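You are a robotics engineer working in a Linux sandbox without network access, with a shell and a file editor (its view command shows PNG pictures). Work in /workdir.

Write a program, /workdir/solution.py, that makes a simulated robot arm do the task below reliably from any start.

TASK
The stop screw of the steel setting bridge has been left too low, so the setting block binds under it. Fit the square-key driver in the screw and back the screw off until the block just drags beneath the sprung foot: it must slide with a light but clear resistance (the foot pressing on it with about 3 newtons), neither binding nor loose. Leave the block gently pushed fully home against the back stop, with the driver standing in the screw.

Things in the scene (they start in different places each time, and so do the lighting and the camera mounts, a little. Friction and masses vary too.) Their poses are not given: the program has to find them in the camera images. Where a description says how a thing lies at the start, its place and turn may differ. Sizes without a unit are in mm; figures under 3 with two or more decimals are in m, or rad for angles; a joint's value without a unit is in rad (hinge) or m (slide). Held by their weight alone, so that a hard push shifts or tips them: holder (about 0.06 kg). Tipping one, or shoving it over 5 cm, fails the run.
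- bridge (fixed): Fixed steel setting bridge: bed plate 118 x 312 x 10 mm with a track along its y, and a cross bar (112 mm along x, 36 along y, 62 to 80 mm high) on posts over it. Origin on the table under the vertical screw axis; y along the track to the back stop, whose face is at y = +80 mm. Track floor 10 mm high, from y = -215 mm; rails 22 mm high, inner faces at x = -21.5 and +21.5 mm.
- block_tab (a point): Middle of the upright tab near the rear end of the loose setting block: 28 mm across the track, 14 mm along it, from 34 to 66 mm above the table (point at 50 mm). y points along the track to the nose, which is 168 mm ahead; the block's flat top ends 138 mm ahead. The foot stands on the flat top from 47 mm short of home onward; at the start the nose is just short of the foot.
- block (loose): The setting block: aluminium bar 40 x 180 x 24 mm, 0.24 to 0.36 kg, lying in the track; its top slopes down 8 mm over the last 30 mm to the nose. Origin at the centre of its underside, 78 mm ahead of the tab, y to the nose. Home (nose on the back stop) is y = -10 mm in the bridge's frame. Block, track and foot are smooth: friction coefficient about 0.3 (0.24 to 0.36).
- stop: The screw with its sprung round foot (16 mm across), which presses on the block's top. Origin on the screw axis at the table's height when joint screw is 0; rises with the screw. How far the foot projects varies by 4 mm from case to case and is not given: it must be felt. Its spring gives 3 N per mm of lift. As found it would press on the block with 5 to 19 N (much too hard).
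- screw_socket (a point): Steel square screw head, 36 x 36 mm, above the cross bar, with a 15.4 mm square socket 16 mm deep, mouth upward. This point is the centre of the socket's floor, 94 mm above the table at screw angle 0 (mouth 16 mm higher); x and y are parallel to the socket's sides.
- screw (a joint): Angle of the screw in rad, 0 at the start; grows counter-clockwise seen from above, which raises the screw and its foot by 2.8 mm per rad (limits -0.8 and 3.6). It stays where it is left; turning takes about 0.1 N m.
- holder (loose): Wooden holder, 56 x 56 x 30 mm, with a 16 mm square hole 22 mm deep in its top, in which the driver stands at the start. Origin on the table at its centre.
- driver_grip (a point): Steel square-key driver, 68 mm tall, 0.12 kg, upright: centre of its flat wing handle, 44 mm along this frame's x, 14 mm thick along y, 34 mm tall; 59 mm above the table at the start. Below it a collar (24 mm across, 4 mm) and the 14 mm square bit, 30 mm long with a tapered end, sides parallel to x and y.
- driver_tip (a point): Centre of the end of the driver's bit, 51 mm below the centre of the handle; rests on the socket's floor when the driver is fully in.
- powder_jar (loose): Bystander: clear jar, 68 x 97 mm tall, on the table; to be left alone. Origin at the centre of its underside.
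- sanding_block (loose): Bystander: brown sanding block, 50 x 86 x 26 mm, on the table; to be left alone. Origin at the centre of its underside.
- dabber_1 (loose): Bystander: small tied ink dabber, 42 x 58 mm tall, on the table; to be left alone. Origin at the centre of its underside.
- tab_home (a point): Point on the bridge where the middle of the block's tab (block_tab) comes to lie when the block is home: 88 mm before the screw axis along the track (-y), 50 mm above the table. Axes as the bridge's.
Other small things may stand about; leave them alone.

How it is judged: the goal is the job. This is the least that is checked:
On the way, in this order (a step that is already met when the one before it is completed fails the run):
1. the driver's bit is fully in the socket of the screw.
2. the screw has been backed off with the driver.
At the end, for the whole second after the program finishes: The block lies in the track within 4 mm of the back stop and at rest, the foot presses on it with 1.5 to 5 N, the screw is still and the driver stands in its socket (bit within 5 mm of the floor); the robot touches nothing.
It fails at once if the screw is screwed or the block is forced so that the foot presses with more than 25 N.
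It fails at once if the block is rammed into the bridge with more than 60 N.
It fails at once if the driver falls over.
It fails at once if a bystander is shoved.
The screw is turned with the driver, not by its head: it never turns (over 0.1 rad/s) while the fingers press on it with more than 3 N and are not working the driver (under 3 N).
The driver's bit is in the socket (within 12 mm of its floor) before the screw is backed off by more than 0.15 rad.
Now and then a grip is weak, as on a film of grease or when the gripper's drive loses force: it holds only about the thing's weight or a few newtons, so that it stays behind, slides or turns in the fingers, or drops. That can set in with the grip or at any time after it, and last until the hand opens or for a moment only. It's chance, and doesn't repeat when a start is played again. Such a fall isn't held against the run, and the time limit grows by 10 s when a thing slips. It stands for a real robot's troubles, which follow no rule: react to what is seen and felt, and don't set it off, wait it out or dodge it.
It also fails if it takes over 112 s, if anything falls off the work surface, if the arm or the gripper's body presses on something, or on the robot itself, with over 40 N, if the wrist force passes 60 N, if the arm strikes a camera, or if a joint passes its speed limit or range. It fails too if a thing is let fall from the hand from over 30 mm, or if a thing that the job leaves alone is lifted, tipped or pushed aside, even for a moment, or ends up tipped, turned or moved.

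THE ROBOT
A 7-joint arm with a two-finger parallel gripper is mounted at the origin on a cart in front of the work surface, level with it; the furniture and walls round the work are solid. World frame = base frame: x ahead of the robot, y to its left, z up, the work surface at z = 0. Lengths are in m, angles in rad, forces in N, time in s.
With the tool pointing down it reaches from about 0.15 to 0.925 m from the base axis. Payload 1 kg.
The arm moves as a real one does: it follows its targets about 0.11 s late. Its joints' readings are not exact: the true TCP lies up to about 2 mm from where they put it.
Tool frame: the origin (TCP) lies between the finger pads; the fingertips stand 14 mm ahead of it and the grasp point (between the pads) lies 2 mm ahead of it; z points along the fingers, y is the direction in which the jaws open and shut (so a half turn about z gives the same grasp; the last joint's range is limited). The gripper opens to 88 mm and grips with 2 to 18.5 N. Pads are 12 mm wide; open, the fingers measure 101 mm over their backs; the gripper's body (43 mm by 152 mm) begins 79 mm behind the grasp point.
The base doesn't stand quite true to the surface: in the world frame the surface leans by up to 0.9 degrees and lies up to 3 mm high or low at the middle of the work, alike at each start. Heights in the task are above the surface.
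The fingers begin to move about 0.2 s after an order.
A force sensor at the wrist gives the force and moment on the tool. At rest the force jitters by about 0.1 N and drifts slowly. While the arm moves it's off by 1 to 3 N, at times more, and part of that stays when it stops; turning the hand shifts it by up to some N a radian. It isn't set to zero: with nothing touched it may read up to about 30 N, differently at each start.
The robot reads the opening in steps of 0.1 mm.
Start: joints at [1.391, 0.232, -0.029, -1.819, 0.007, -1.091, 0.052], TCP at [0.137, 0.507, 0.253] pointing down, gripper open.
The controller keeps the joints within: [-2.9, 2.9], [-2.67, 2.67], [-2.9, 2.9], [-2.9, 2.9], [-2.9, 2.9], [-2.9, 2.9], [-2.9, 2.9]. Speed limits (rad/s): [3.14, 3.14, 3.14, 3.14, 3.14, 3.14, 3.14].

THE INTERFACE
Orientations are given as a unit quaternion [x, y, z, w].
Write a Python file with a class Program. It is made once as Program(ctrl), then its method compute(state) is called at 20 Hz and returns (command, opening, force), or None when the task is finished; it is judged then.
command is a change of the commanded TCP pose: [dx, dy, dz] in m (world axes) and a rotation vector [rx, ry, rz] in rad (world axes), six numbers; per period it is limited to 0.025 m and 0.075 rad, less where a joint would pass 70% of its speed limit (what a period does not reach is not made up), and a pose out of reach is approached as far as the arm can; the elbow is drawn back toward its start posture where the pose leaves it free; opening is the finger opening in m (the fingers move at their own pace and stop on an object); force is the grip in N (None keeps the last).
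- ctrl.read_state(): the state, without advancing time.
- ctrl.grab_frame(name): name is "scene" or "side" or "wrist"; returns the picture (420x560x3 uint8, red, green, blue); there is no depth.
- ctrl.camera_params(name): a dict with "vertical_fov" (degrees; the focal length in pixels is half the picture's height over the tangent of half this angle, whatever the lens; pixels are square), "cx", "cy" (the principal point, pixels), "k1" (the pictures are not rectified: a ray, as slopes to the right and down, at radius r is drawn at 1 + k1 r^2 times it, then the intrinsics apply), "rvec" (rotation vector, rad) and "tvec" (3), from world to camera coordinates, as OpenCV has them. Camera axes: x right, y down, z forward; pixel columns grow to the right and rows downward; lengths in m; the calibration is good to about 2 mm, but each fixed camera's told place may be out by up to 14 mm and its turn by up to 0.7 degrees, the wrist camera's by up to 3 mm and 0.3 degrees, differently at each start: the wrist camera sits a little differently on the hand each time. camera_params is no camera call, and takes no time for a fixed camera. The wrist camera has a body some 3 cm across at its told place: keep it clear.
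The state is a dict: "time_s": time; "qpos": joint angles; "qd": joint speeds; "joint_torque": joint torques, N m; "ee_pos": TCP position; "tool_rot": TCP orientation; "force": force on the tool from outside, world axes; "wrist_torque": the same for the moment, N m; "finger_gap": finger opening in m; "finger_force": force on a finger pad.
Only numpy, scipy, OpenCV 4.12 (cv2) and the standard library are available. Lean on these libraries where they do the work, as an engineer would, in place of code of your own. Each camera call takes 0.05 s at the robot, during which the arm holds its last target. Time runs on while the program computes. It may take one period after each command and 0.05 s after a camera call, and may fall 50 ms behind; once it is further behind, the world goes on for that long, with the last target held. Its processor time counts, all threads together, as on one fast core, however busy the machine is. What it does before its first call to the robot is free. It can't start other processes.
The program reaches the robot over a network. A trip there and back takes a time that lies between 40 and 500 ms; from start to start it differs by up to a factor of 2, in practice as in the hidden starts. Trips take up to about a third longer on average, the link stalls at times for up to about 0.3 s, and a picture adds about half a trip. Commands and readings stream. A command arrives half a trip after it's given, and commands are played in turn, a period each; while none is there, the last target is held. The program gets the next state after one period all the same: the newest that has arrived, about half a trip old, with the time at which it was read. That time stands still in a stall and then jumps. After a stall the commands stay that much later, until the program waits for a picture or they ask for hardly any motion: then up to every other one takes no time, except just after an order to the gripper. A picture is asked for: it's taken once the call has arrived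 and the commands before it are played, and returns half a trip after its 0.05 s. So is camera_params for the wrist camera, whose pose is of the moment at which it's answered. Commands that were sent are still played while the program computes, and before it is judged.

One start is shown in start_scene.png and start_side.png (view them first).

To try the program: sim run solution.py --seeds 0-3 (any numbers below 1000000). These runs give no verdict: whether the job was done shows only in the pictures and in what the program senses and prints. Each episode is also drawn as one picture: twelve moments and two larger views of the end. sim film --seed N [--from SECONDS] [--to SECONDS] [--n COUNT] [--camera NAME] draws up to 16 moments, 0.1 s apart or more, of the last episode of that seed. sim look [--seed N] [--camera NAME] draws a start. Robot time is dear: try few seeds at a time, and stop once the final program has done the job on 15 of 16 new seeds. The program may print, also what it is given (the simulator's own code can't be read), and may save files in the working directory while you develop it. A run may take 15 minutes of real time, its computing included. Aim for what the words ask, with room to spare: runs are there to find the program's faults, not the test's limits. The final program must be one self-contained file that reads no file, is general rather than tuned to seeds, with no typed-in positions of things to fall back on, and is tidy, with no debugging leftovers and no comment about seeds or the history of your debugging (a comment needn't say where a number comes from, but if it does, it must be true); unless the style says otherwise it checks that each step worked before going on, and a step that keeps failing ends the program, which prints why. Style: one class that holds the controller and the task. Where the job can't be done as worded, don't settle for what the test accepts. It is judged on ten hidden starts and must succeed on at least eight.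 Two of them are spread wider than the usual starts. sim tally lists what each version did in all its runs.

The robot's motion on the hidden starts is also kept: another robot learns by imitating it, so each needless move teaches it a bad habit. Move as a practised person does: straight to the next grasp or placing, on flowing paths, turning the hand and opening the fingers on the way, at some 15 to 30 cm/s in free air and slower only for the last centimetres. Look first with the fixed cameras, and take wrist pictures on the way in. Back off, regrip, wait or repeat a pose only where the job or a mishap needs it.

View /workdir/start_scene.png

View /workdir/start_side.png

```bash
cd /workdir; ls -la; sim --help; sim run --help; sim look --help; sim film --help; nproc; python -V
```

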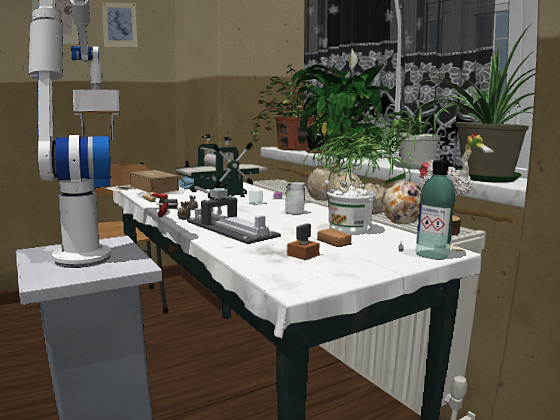

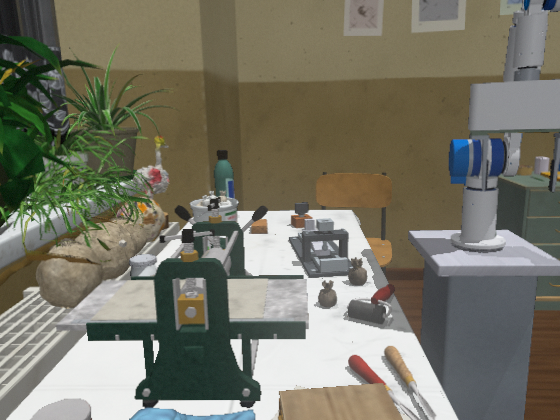

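```text
total 712
drwxr-xr-x  3 agent agent   4096 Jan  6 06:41 .
drwxr-xr-x 23 root  root    4096 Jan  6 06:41 ..
drwxr-xr-x  2 agent agent   4096 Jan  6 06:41 pics
-rw-r--r--  1 agent agent 355560 Jan  1  1970 start_scene.png
-rw-r--r--  1 agent agent 360428 Jan  1  1970 start_side.png
usage: sim [-h] {run,look,film,tally} ...

positional arguments:
  {run,look,film,tally}

options:
  -h, --help            show this help message and exit
usage: sim run [-h] [--seeds SEEDS] [--film] program

positional arguments:
  program

options:
  -h, --help     show this help message and exit
  --seeds SEEDS
  --film
usage: sim look [-h] [--seed SEED] [--camera CAMERA]

options:
  -h, --help       show this help message and exit
  --seed SEED
  --camera CAMERA
usage: sim film [-h] [--seed SEED] [--from START] [--to STOP] [--n N]
                [--camera CAMERA]

options:
  -h, --help       show this help message and exit
  --seed SEED
  --from START
  --to STOP
  --n N
  --camera CAMERA
4
Python 3.13.15
```

```bash
cd /workdir; mkdir -p d; cat > probe.py <<'E'
import numpy as np, cv2, pickle, time, os
class Program:
    def __init__(s, ctrl):
        s.c=ctrl
        st=ctrl.read_state(); print(st)
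        D={'st':st}
        for n in ['scene','side','wrist']:
            D[n]=(ctrl.grab_frame(n),ctrl.camera_params(n)); print(n,D[n][1], ctrl.read_state()['time_s'])
        k=len(os.listdir('d'))
        pickle.dump(D,open('d/p%d_%d.pkl'%(k,os.getpid()),'wb'))
    def compute(s,st): return None
E
time sim run probe.py --seeds 0-1; ls d pics; sim tally
```

```bash
cd /workdir; time sim look --seed 2 --camera scene;  sim look --seed 2 --camera wrist; sim look --seed 3; ls pics
```

```text
seed 0: ran (2.74 s)
  peaks (forces smoothed over 0.04 s; joint_speed as a share of its limit): {'wrist_N': 0.01, 'joint_speed': 0.0}
  printed:
    {'time_s': 0.0, 'qpos': array([ 1.39050629,  0.23150736, -0.02859841, -1.81943846,  0.00760365,
           -1.09104868,  0.05211428]), 'qd': array([-3.55566755e-03, -1.62626950e-03, -2.55797758e-03,  4.60595279e-05,
            1.55070111e-03,  5.77504290e-03,  3.98711906e-04]), 'joint_torque': array([ -0.18392075, -13.20278172,  -0.45997552,   6.61955853,
            -0.23514943,   0.02654067,   0.01606305]), 'ee_pos': array([0.13676569, 0.50679406, 0.25247804]), 'tool_rot': array([ 7.93947203e-01,  6.07986684e-01, -1.73361027e-04,  2.72916641e-05]), 'force': array([  4.37638092,   8.32718184, -13.94265651]), 'wrist_torque': array([ 0.21116438, -0.2661956 , -0.09481623]), 'finger_force': 0.0, 'finger_gap': 0.088074}
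    scene {'vertical_fov': 48.9394878140907, 'cx': 282.74224541233707, 'cy': 204.90435758070242, 'k1': -0.1552380990128413, 'rvec': array([ 1.70543655, -0.53254918,  0.3604786 ]), 'tvec': array([-0.47764487,  0.16765966,  1.07399039])} 0.2667
    side {'vertical_fov': 48.37151132343167, 'cx': 279.2404032808292, 'cy': 210.4540038645345, 'k1': 0.03893353947797221, 'rvec': array([ 0.07413976, -2.45401414,  1.91391535]), 'tvec': array([0.54975969, 0.08995975, 1.29552906])} 0.7167
    wrist {'vertical_fov': 67.99355006396459, 'cx': 278.7370952037427, 'cy': 213.29247371675626, 'k1': -0.05616080931788654, 'rvec': array([-2.86254804,  0.37934012,  0.0484171 ]), 'tvec': array([-0.01166288,  0.47425171,  0.5225903 ])} 1.3333
seed 1: ran (2.89 s)
  peaks (forces smoothed over 0.04 s; joint_speed as a share of its limit): {'wrist_N': 0.01, 'joint_speed': 0.0}
  printed:
    {'time_s': 0.0, 'qpos': array([ 1.39051554,  0.23151583, -0.02861131, -1.81944766,  0.00760626,
           -1.09102422,  0.052096  ]), 'qd': array([-0.00304861, -0.00033852,  0.0040576 ,  0.0030458 ,  0.00198596,
            0.00314301,  0.00139213]), 'joint_torque': array([ -0.18158352, -13.18539055,  -0.45161495,   6.64026077,
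            -0.21965759,   0.0332201 ,   0.01579075]), 'ee_pos': array([0.13676707, 0.50679526, 0.2524701 ]), 'tool_rot': array([ 7.93943038e-01,  6.07992124e-01, -1.70438887e-04,  2.54165418e-05]), 'force': array([ 1.21678675, -7.99859478, -3.59692273]), 'wrist_torque': array([-0.08789194,  0.01654481, -0.08505484]), 'finger_force': 0.0, 'finger_gap': 0.088074}
    scene {'vertical_fov': 48.9394878140907, 'cx': 282.74224541233707, 'cy': 204.90435758070242, 'k1': -0.1552380990128413, 'rvec': array([ 1.71913795, -0.50954332,  0.38784241]), 'tvec': array([-0.49392822,  0.14820763,  1.04372539])} 0.2917
    side {'vertical_fov': 48.37151132343167, 'cx': 279.2404032808292, 'cy': 210.4540038645345, 'k1': 0.03893353947797221, 'rvec': array([ 0.05384053, -2.48215261,  1.90218415]), 'tvec': array([0.54257142, 0.08904216, 1.3169185 ])} 0.7667
    wrist {'vertical_fov': 67.99355006396459, 'cx': 278.7370952037427, 'cy': 213.29247371675626, 'k1': -0.05616080931788654, 'rvec': array([-2.8625484 ,  0.37934055,  0.04841743]), 'tvec': array([-0.01166152,  0.47425191,  0.52259078])} 1.4583
2 run
d:
p0_876.pkl
p1_877.pkl

pics:
version 1, probe.py: 2 runs, on seeds 0-1; peak wrist force 0 N, highest fall 0 mm, largest shift of a thing to be left alone 0 mm
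The program as it stands hasn't run.

real	0m6.450s
user	0m0.019s
sys	0m0.008s
```

```text
picture: /workdir/pics/look_1.png
picture: /workdir/pics/look_2.png
picture: /workdir/pics/look_3.png
look_1.png
look_2.png
look_3.png

real	0m2.184s
user	0m0.026s
sys	0m0.000s
```

```bash
cd /workdir; for s in 4 5 6 7 8 9 10 11; do sim look --seed $s --camera scene; done; for s in 4 5 6 7 8 9 10 11; do sim look --seed $s --camera side; done
python -c "
import cv2,numpy as np
print(cv2.imread('pics/look_4.png').shape)
I=[cv2.resize(cv2.imread('pics/look_%d.png'%i)[150:300,130:400],None,fx=3,fy=3,interpolation=cv2.INTER_CUBIC) for i in range(4,12)]
cv2.imwrite('m1.png',np.vstack([np.hstack(I[i:i+2]) for i in range(0,8,2)]))
I=[cv2.resize(cv2.imread('pics/look_%d.png'%i)[180:330,200:420],None,fx=3,fy=3,interpolation=cv2.INTER_CUBIC) for i in range(12,20)]
cv2.imwrite('m2.png',np.vstack([np.hstack(I[i:i+2]) for i in range(0,8,2)]))
"
```

View /workdir/m1.png

View /workdir/m2.png

View /workdir/pics/look_2.png

```text
picture: /workdir/pics/look_4.png
picture: /workdir/pics/look_5.png
picture: /workdir/pics/look_6.png
picture: /workdir/pics/look_7.png
picture: /workdir/pics/look_8.png
picture: /workdir/pics/look_9.png
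picture: /workdir/pics/look_10.png
picture: /workdir/pics/look_11.png
picture: /workdir/pics/look_12.png
picture: /workdir/pics/look_13.png
picture: /workdir/pics/look_14.png
picture: /workdir/pics/look_15.png
picture: /workdir/pics/look_16.png
picture: /workdir/pics/look_17.png
picture: /workdir/pics/look_18.png
picture: /workdir/pics/look_19.png
(420, 560, 3)
```

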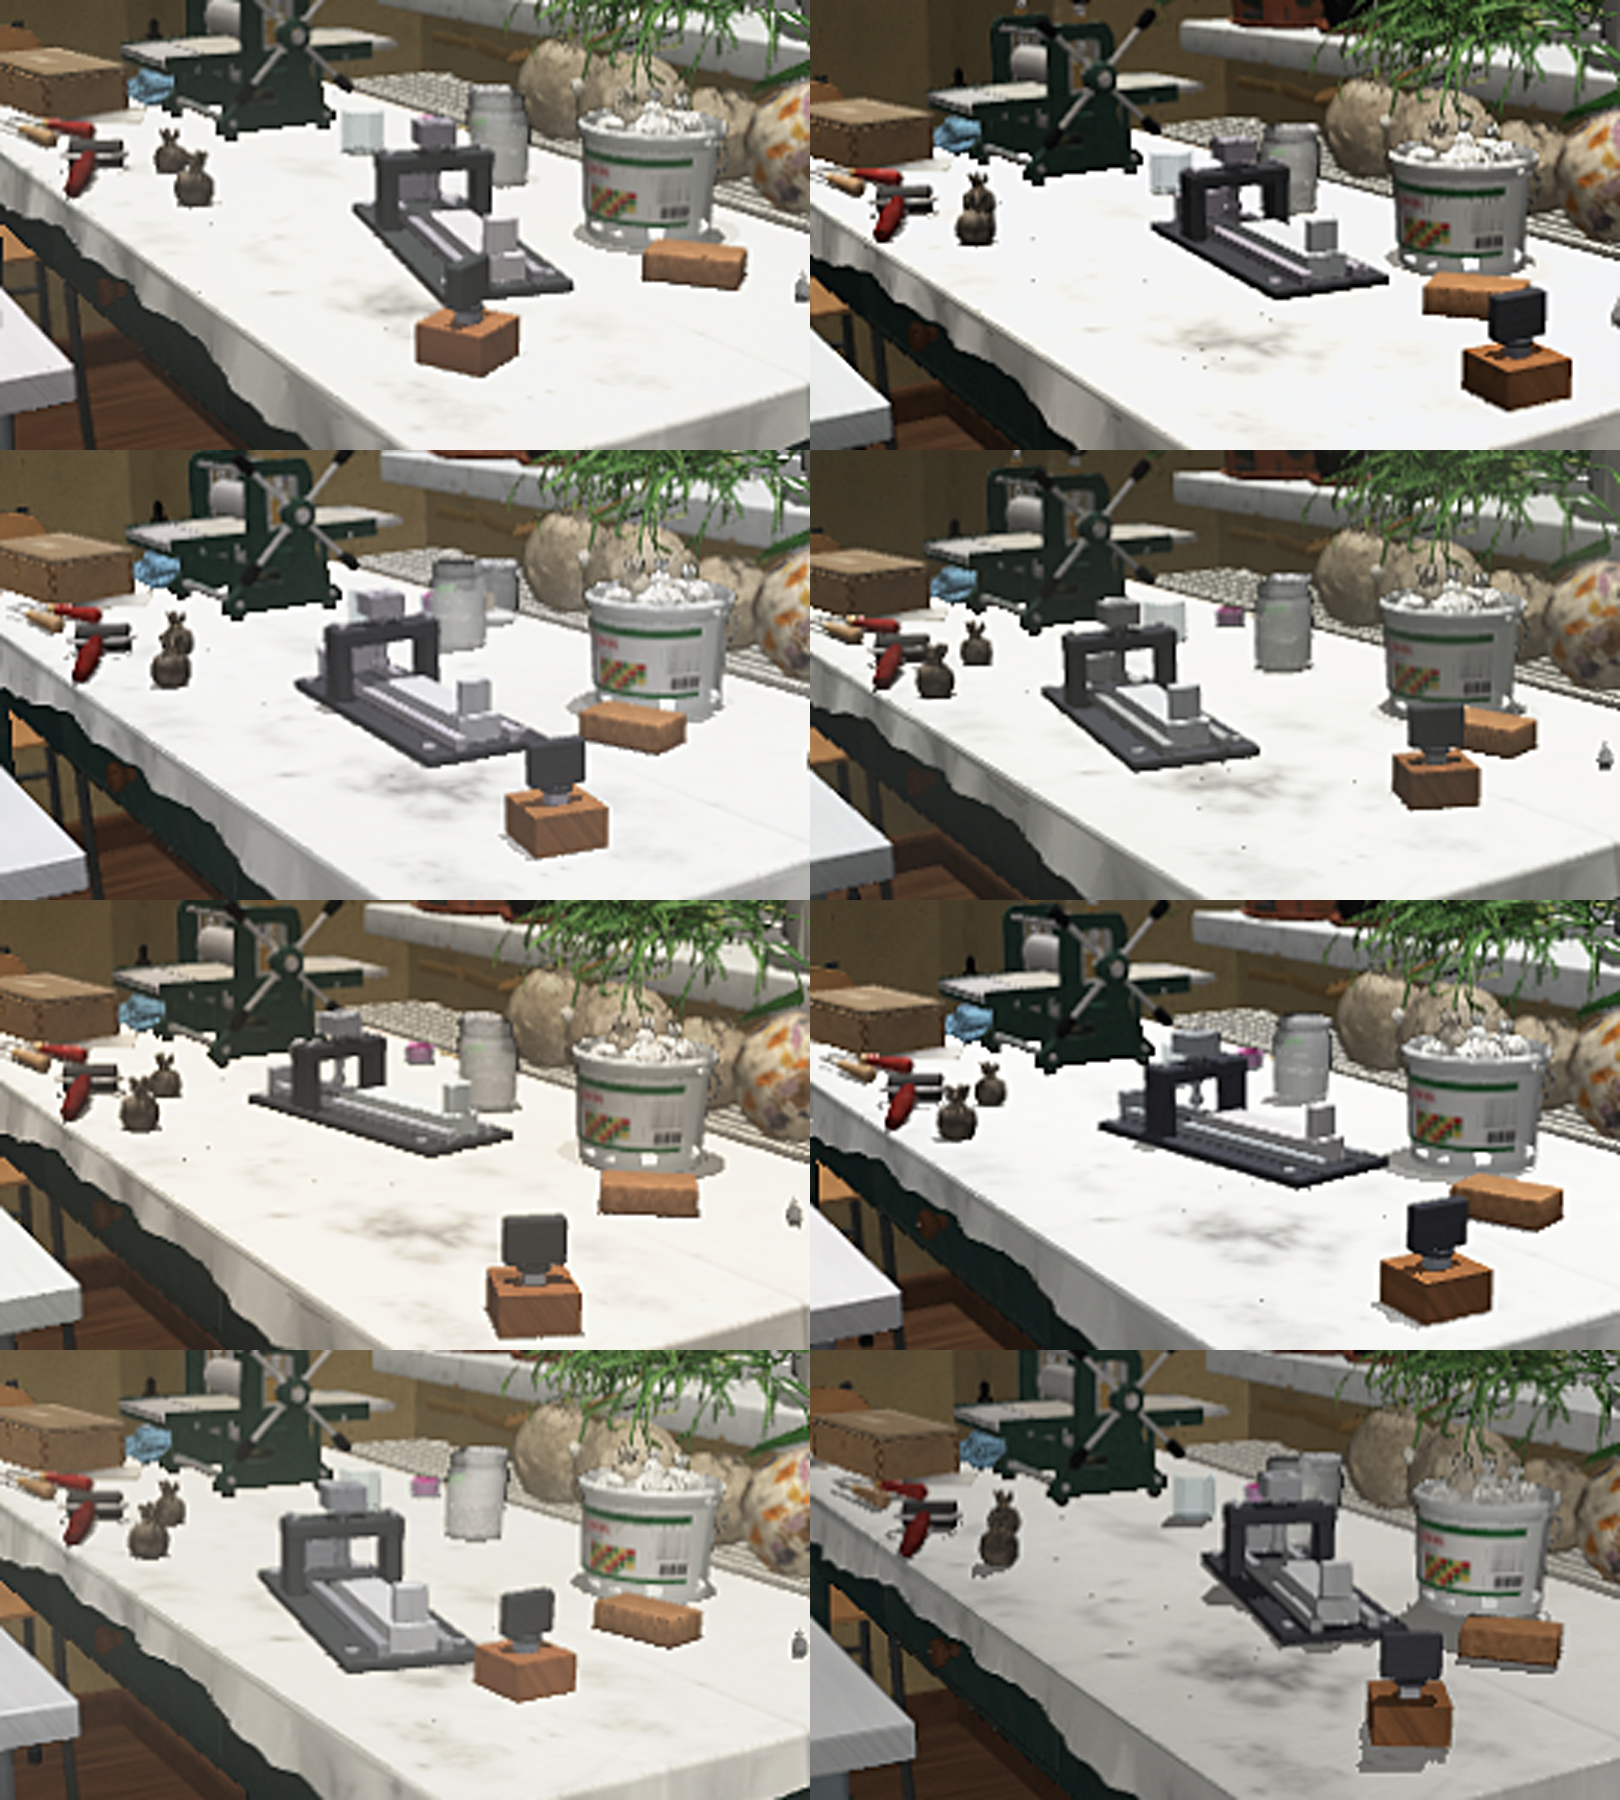

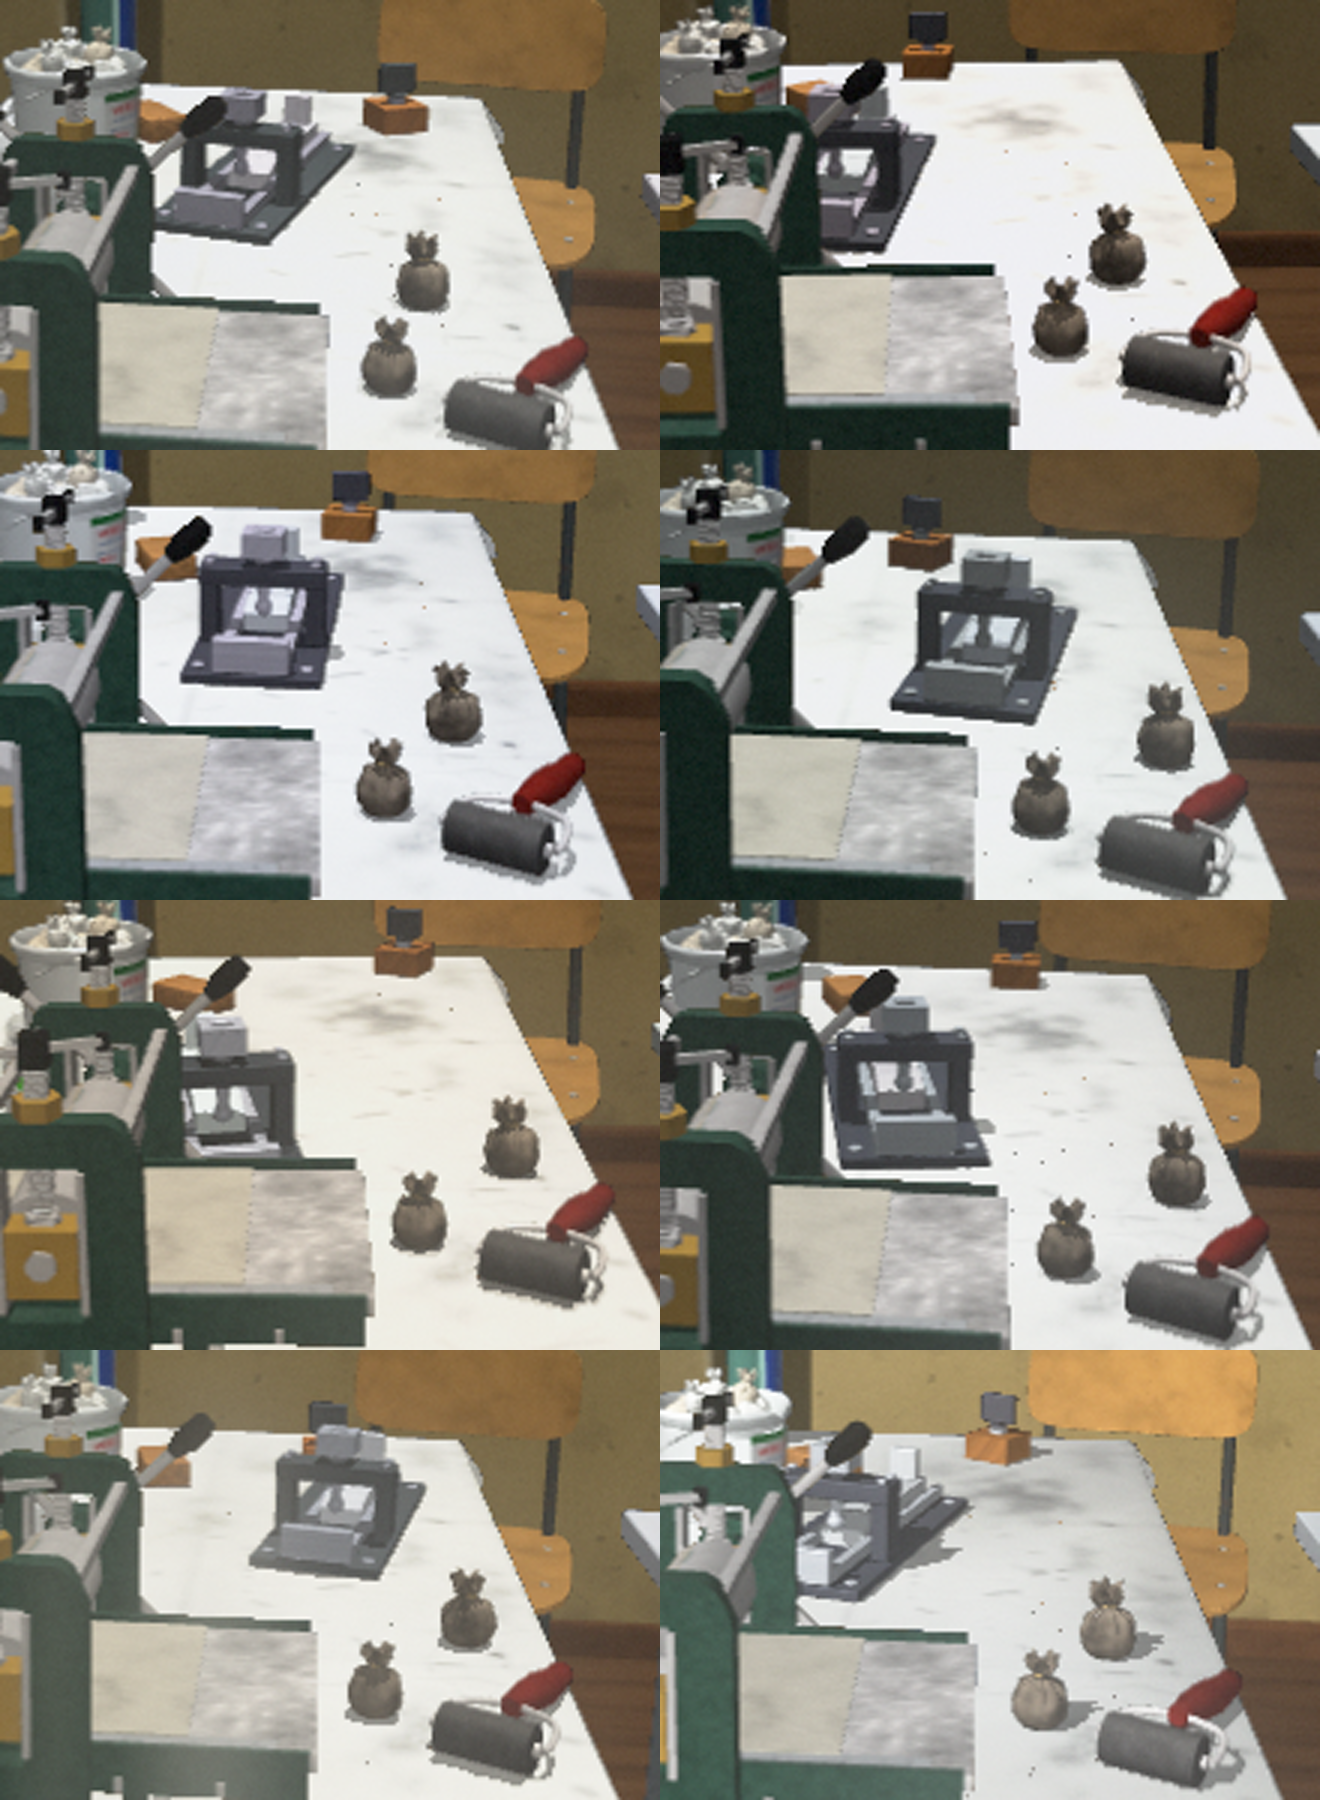

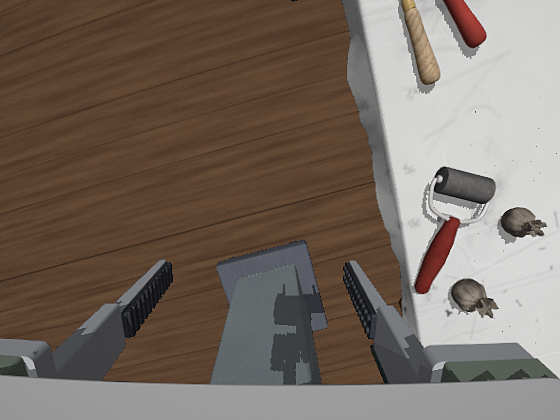

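```bash
cd /workdir; cat > u.py <<'E'
import numpy as np, cv2, pickle, glob
from scipy.spatial.transform import Rotation as R
np.set_printoptions(precision=4,suppress=True,linewidth=150)
def KK(p):
    f=210/np.tan(np.radians(p['vertical_fov'])/2); return np.array([[f,0,p['cx']],[0,f,p['cy']],[0,0,1]]),np.array([p['k1'],0,0,0])
def back(p,uv,z):
    K,d=KK(p); r=cv2.undistortPoints(np.array([[uv]],float),K,d)[0,0]; Rm=R.from_rotvec(p['rvec']).as_matrix(); C=-Rm.T@p['tvec']; v=Rm.T@[r[0],r[1],1]; return C+v*(z-C[2])/v[2]
E
python -c "
from u import *
for f in sorted(glob.glob('d/p*')):
    D=pickle.load(open(f,'rb')); st=D['st']; T=R.from_quat(st['tool_rot']).as_matrix()
    print(T)
    for n in ['scene','side','wrist']:
        p=D[n][1]; Rm=R.from_rotvec(p['rvec']).as_matrix(); C=-Rm.T@p['tvec']; print(n,C,Rm[2])
    print(T.T@(C-st['ee_pos'])); print(T.T@Rm.T)
p=D['scene'][1]
for n,uv,z in [('h4',(467/3+130,335/3+150),.02),('h5',(707/3+130,370/3+150),.02),('h8',(533/3+130,400/3+150),.02),('h10',(525/3+130,320/3+150),.02),('s4',(433/3+130,125/3+150),.11),('s10',(345/3+130,135/3+150),.11),('s8',(338/3+130,115/3+150),.11),('sand',(690/3+130,265/3+150),.015),('bucket',(650/3+130,230/3+150),.0),('jar',(490/3+130,180/3+150),.0)]: print(n,back(p,uv,z))
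"
```

```text
[[ 0.2607  0.9654 -0.0002]
 [ 0.9654 -0.2607 -0.0003]
 [-0.0003 -0.0002 -1.    ]]
scene [-0.1237 -1.1264  0.3545] [ 0.5141  0.834  -0.2003]
side [0.4836 1.2631 0.3993] [ 0.0518 -0.9685 -0.2438]
wrist [0.1651 0.5676 0.3856] [-0.0657 -0.2444 -0.9675]
[ 0.0661  0.0115 -0.1331]
[[ 0.0003 -0.9675 -0.2527]
 [ 1.      0.0002  0.0005]
 [-0.0004 -0.2527  0.9675]]
[[ 0.2607  0.9654 -0.0002]
 [ 0.9654 -0.2607 -0.0002]
 [-0.0003 -0.0002 -1.    ]]
scene [-0.1041 -1.1057  0.3492] [ 0.5179  0.8307 -0.2043]
side [0.5017 1.2672 0.4232] [ 0.032  -0.965  -0.2602]
wrist [0.1651 0.5676 0.3856] [-0.0657 -0.2444 -0.9675]
[ 0.0661  0.0115 -0.1331]
[[ 0.0003 -0.9675 -0.2527]
 [ 1.      0.0002  0.0005]
 [-0.0004 -0.2527  0.9675]]
h4 [ 0.4103 -0.2883  0.02  ]
h5 [ 0.5029 -0.4457  0.02  ]
h8 [ 0.3755 -0.4217  0.02  ]
h10 [ 0.4649 -0.2842  0.02  ]
s4 [0.5841 0.0436 0.11  ]
s10 [0.4897 0.0495 0.11  ]
s8 [0.5367 0.155  0.11  ]
sand [ 0.677  -0.2312  0.015 ]
bucket [ 0.7644 -0.0726  0.    ]
jar [0.7642 0.2174 0.    ]
```

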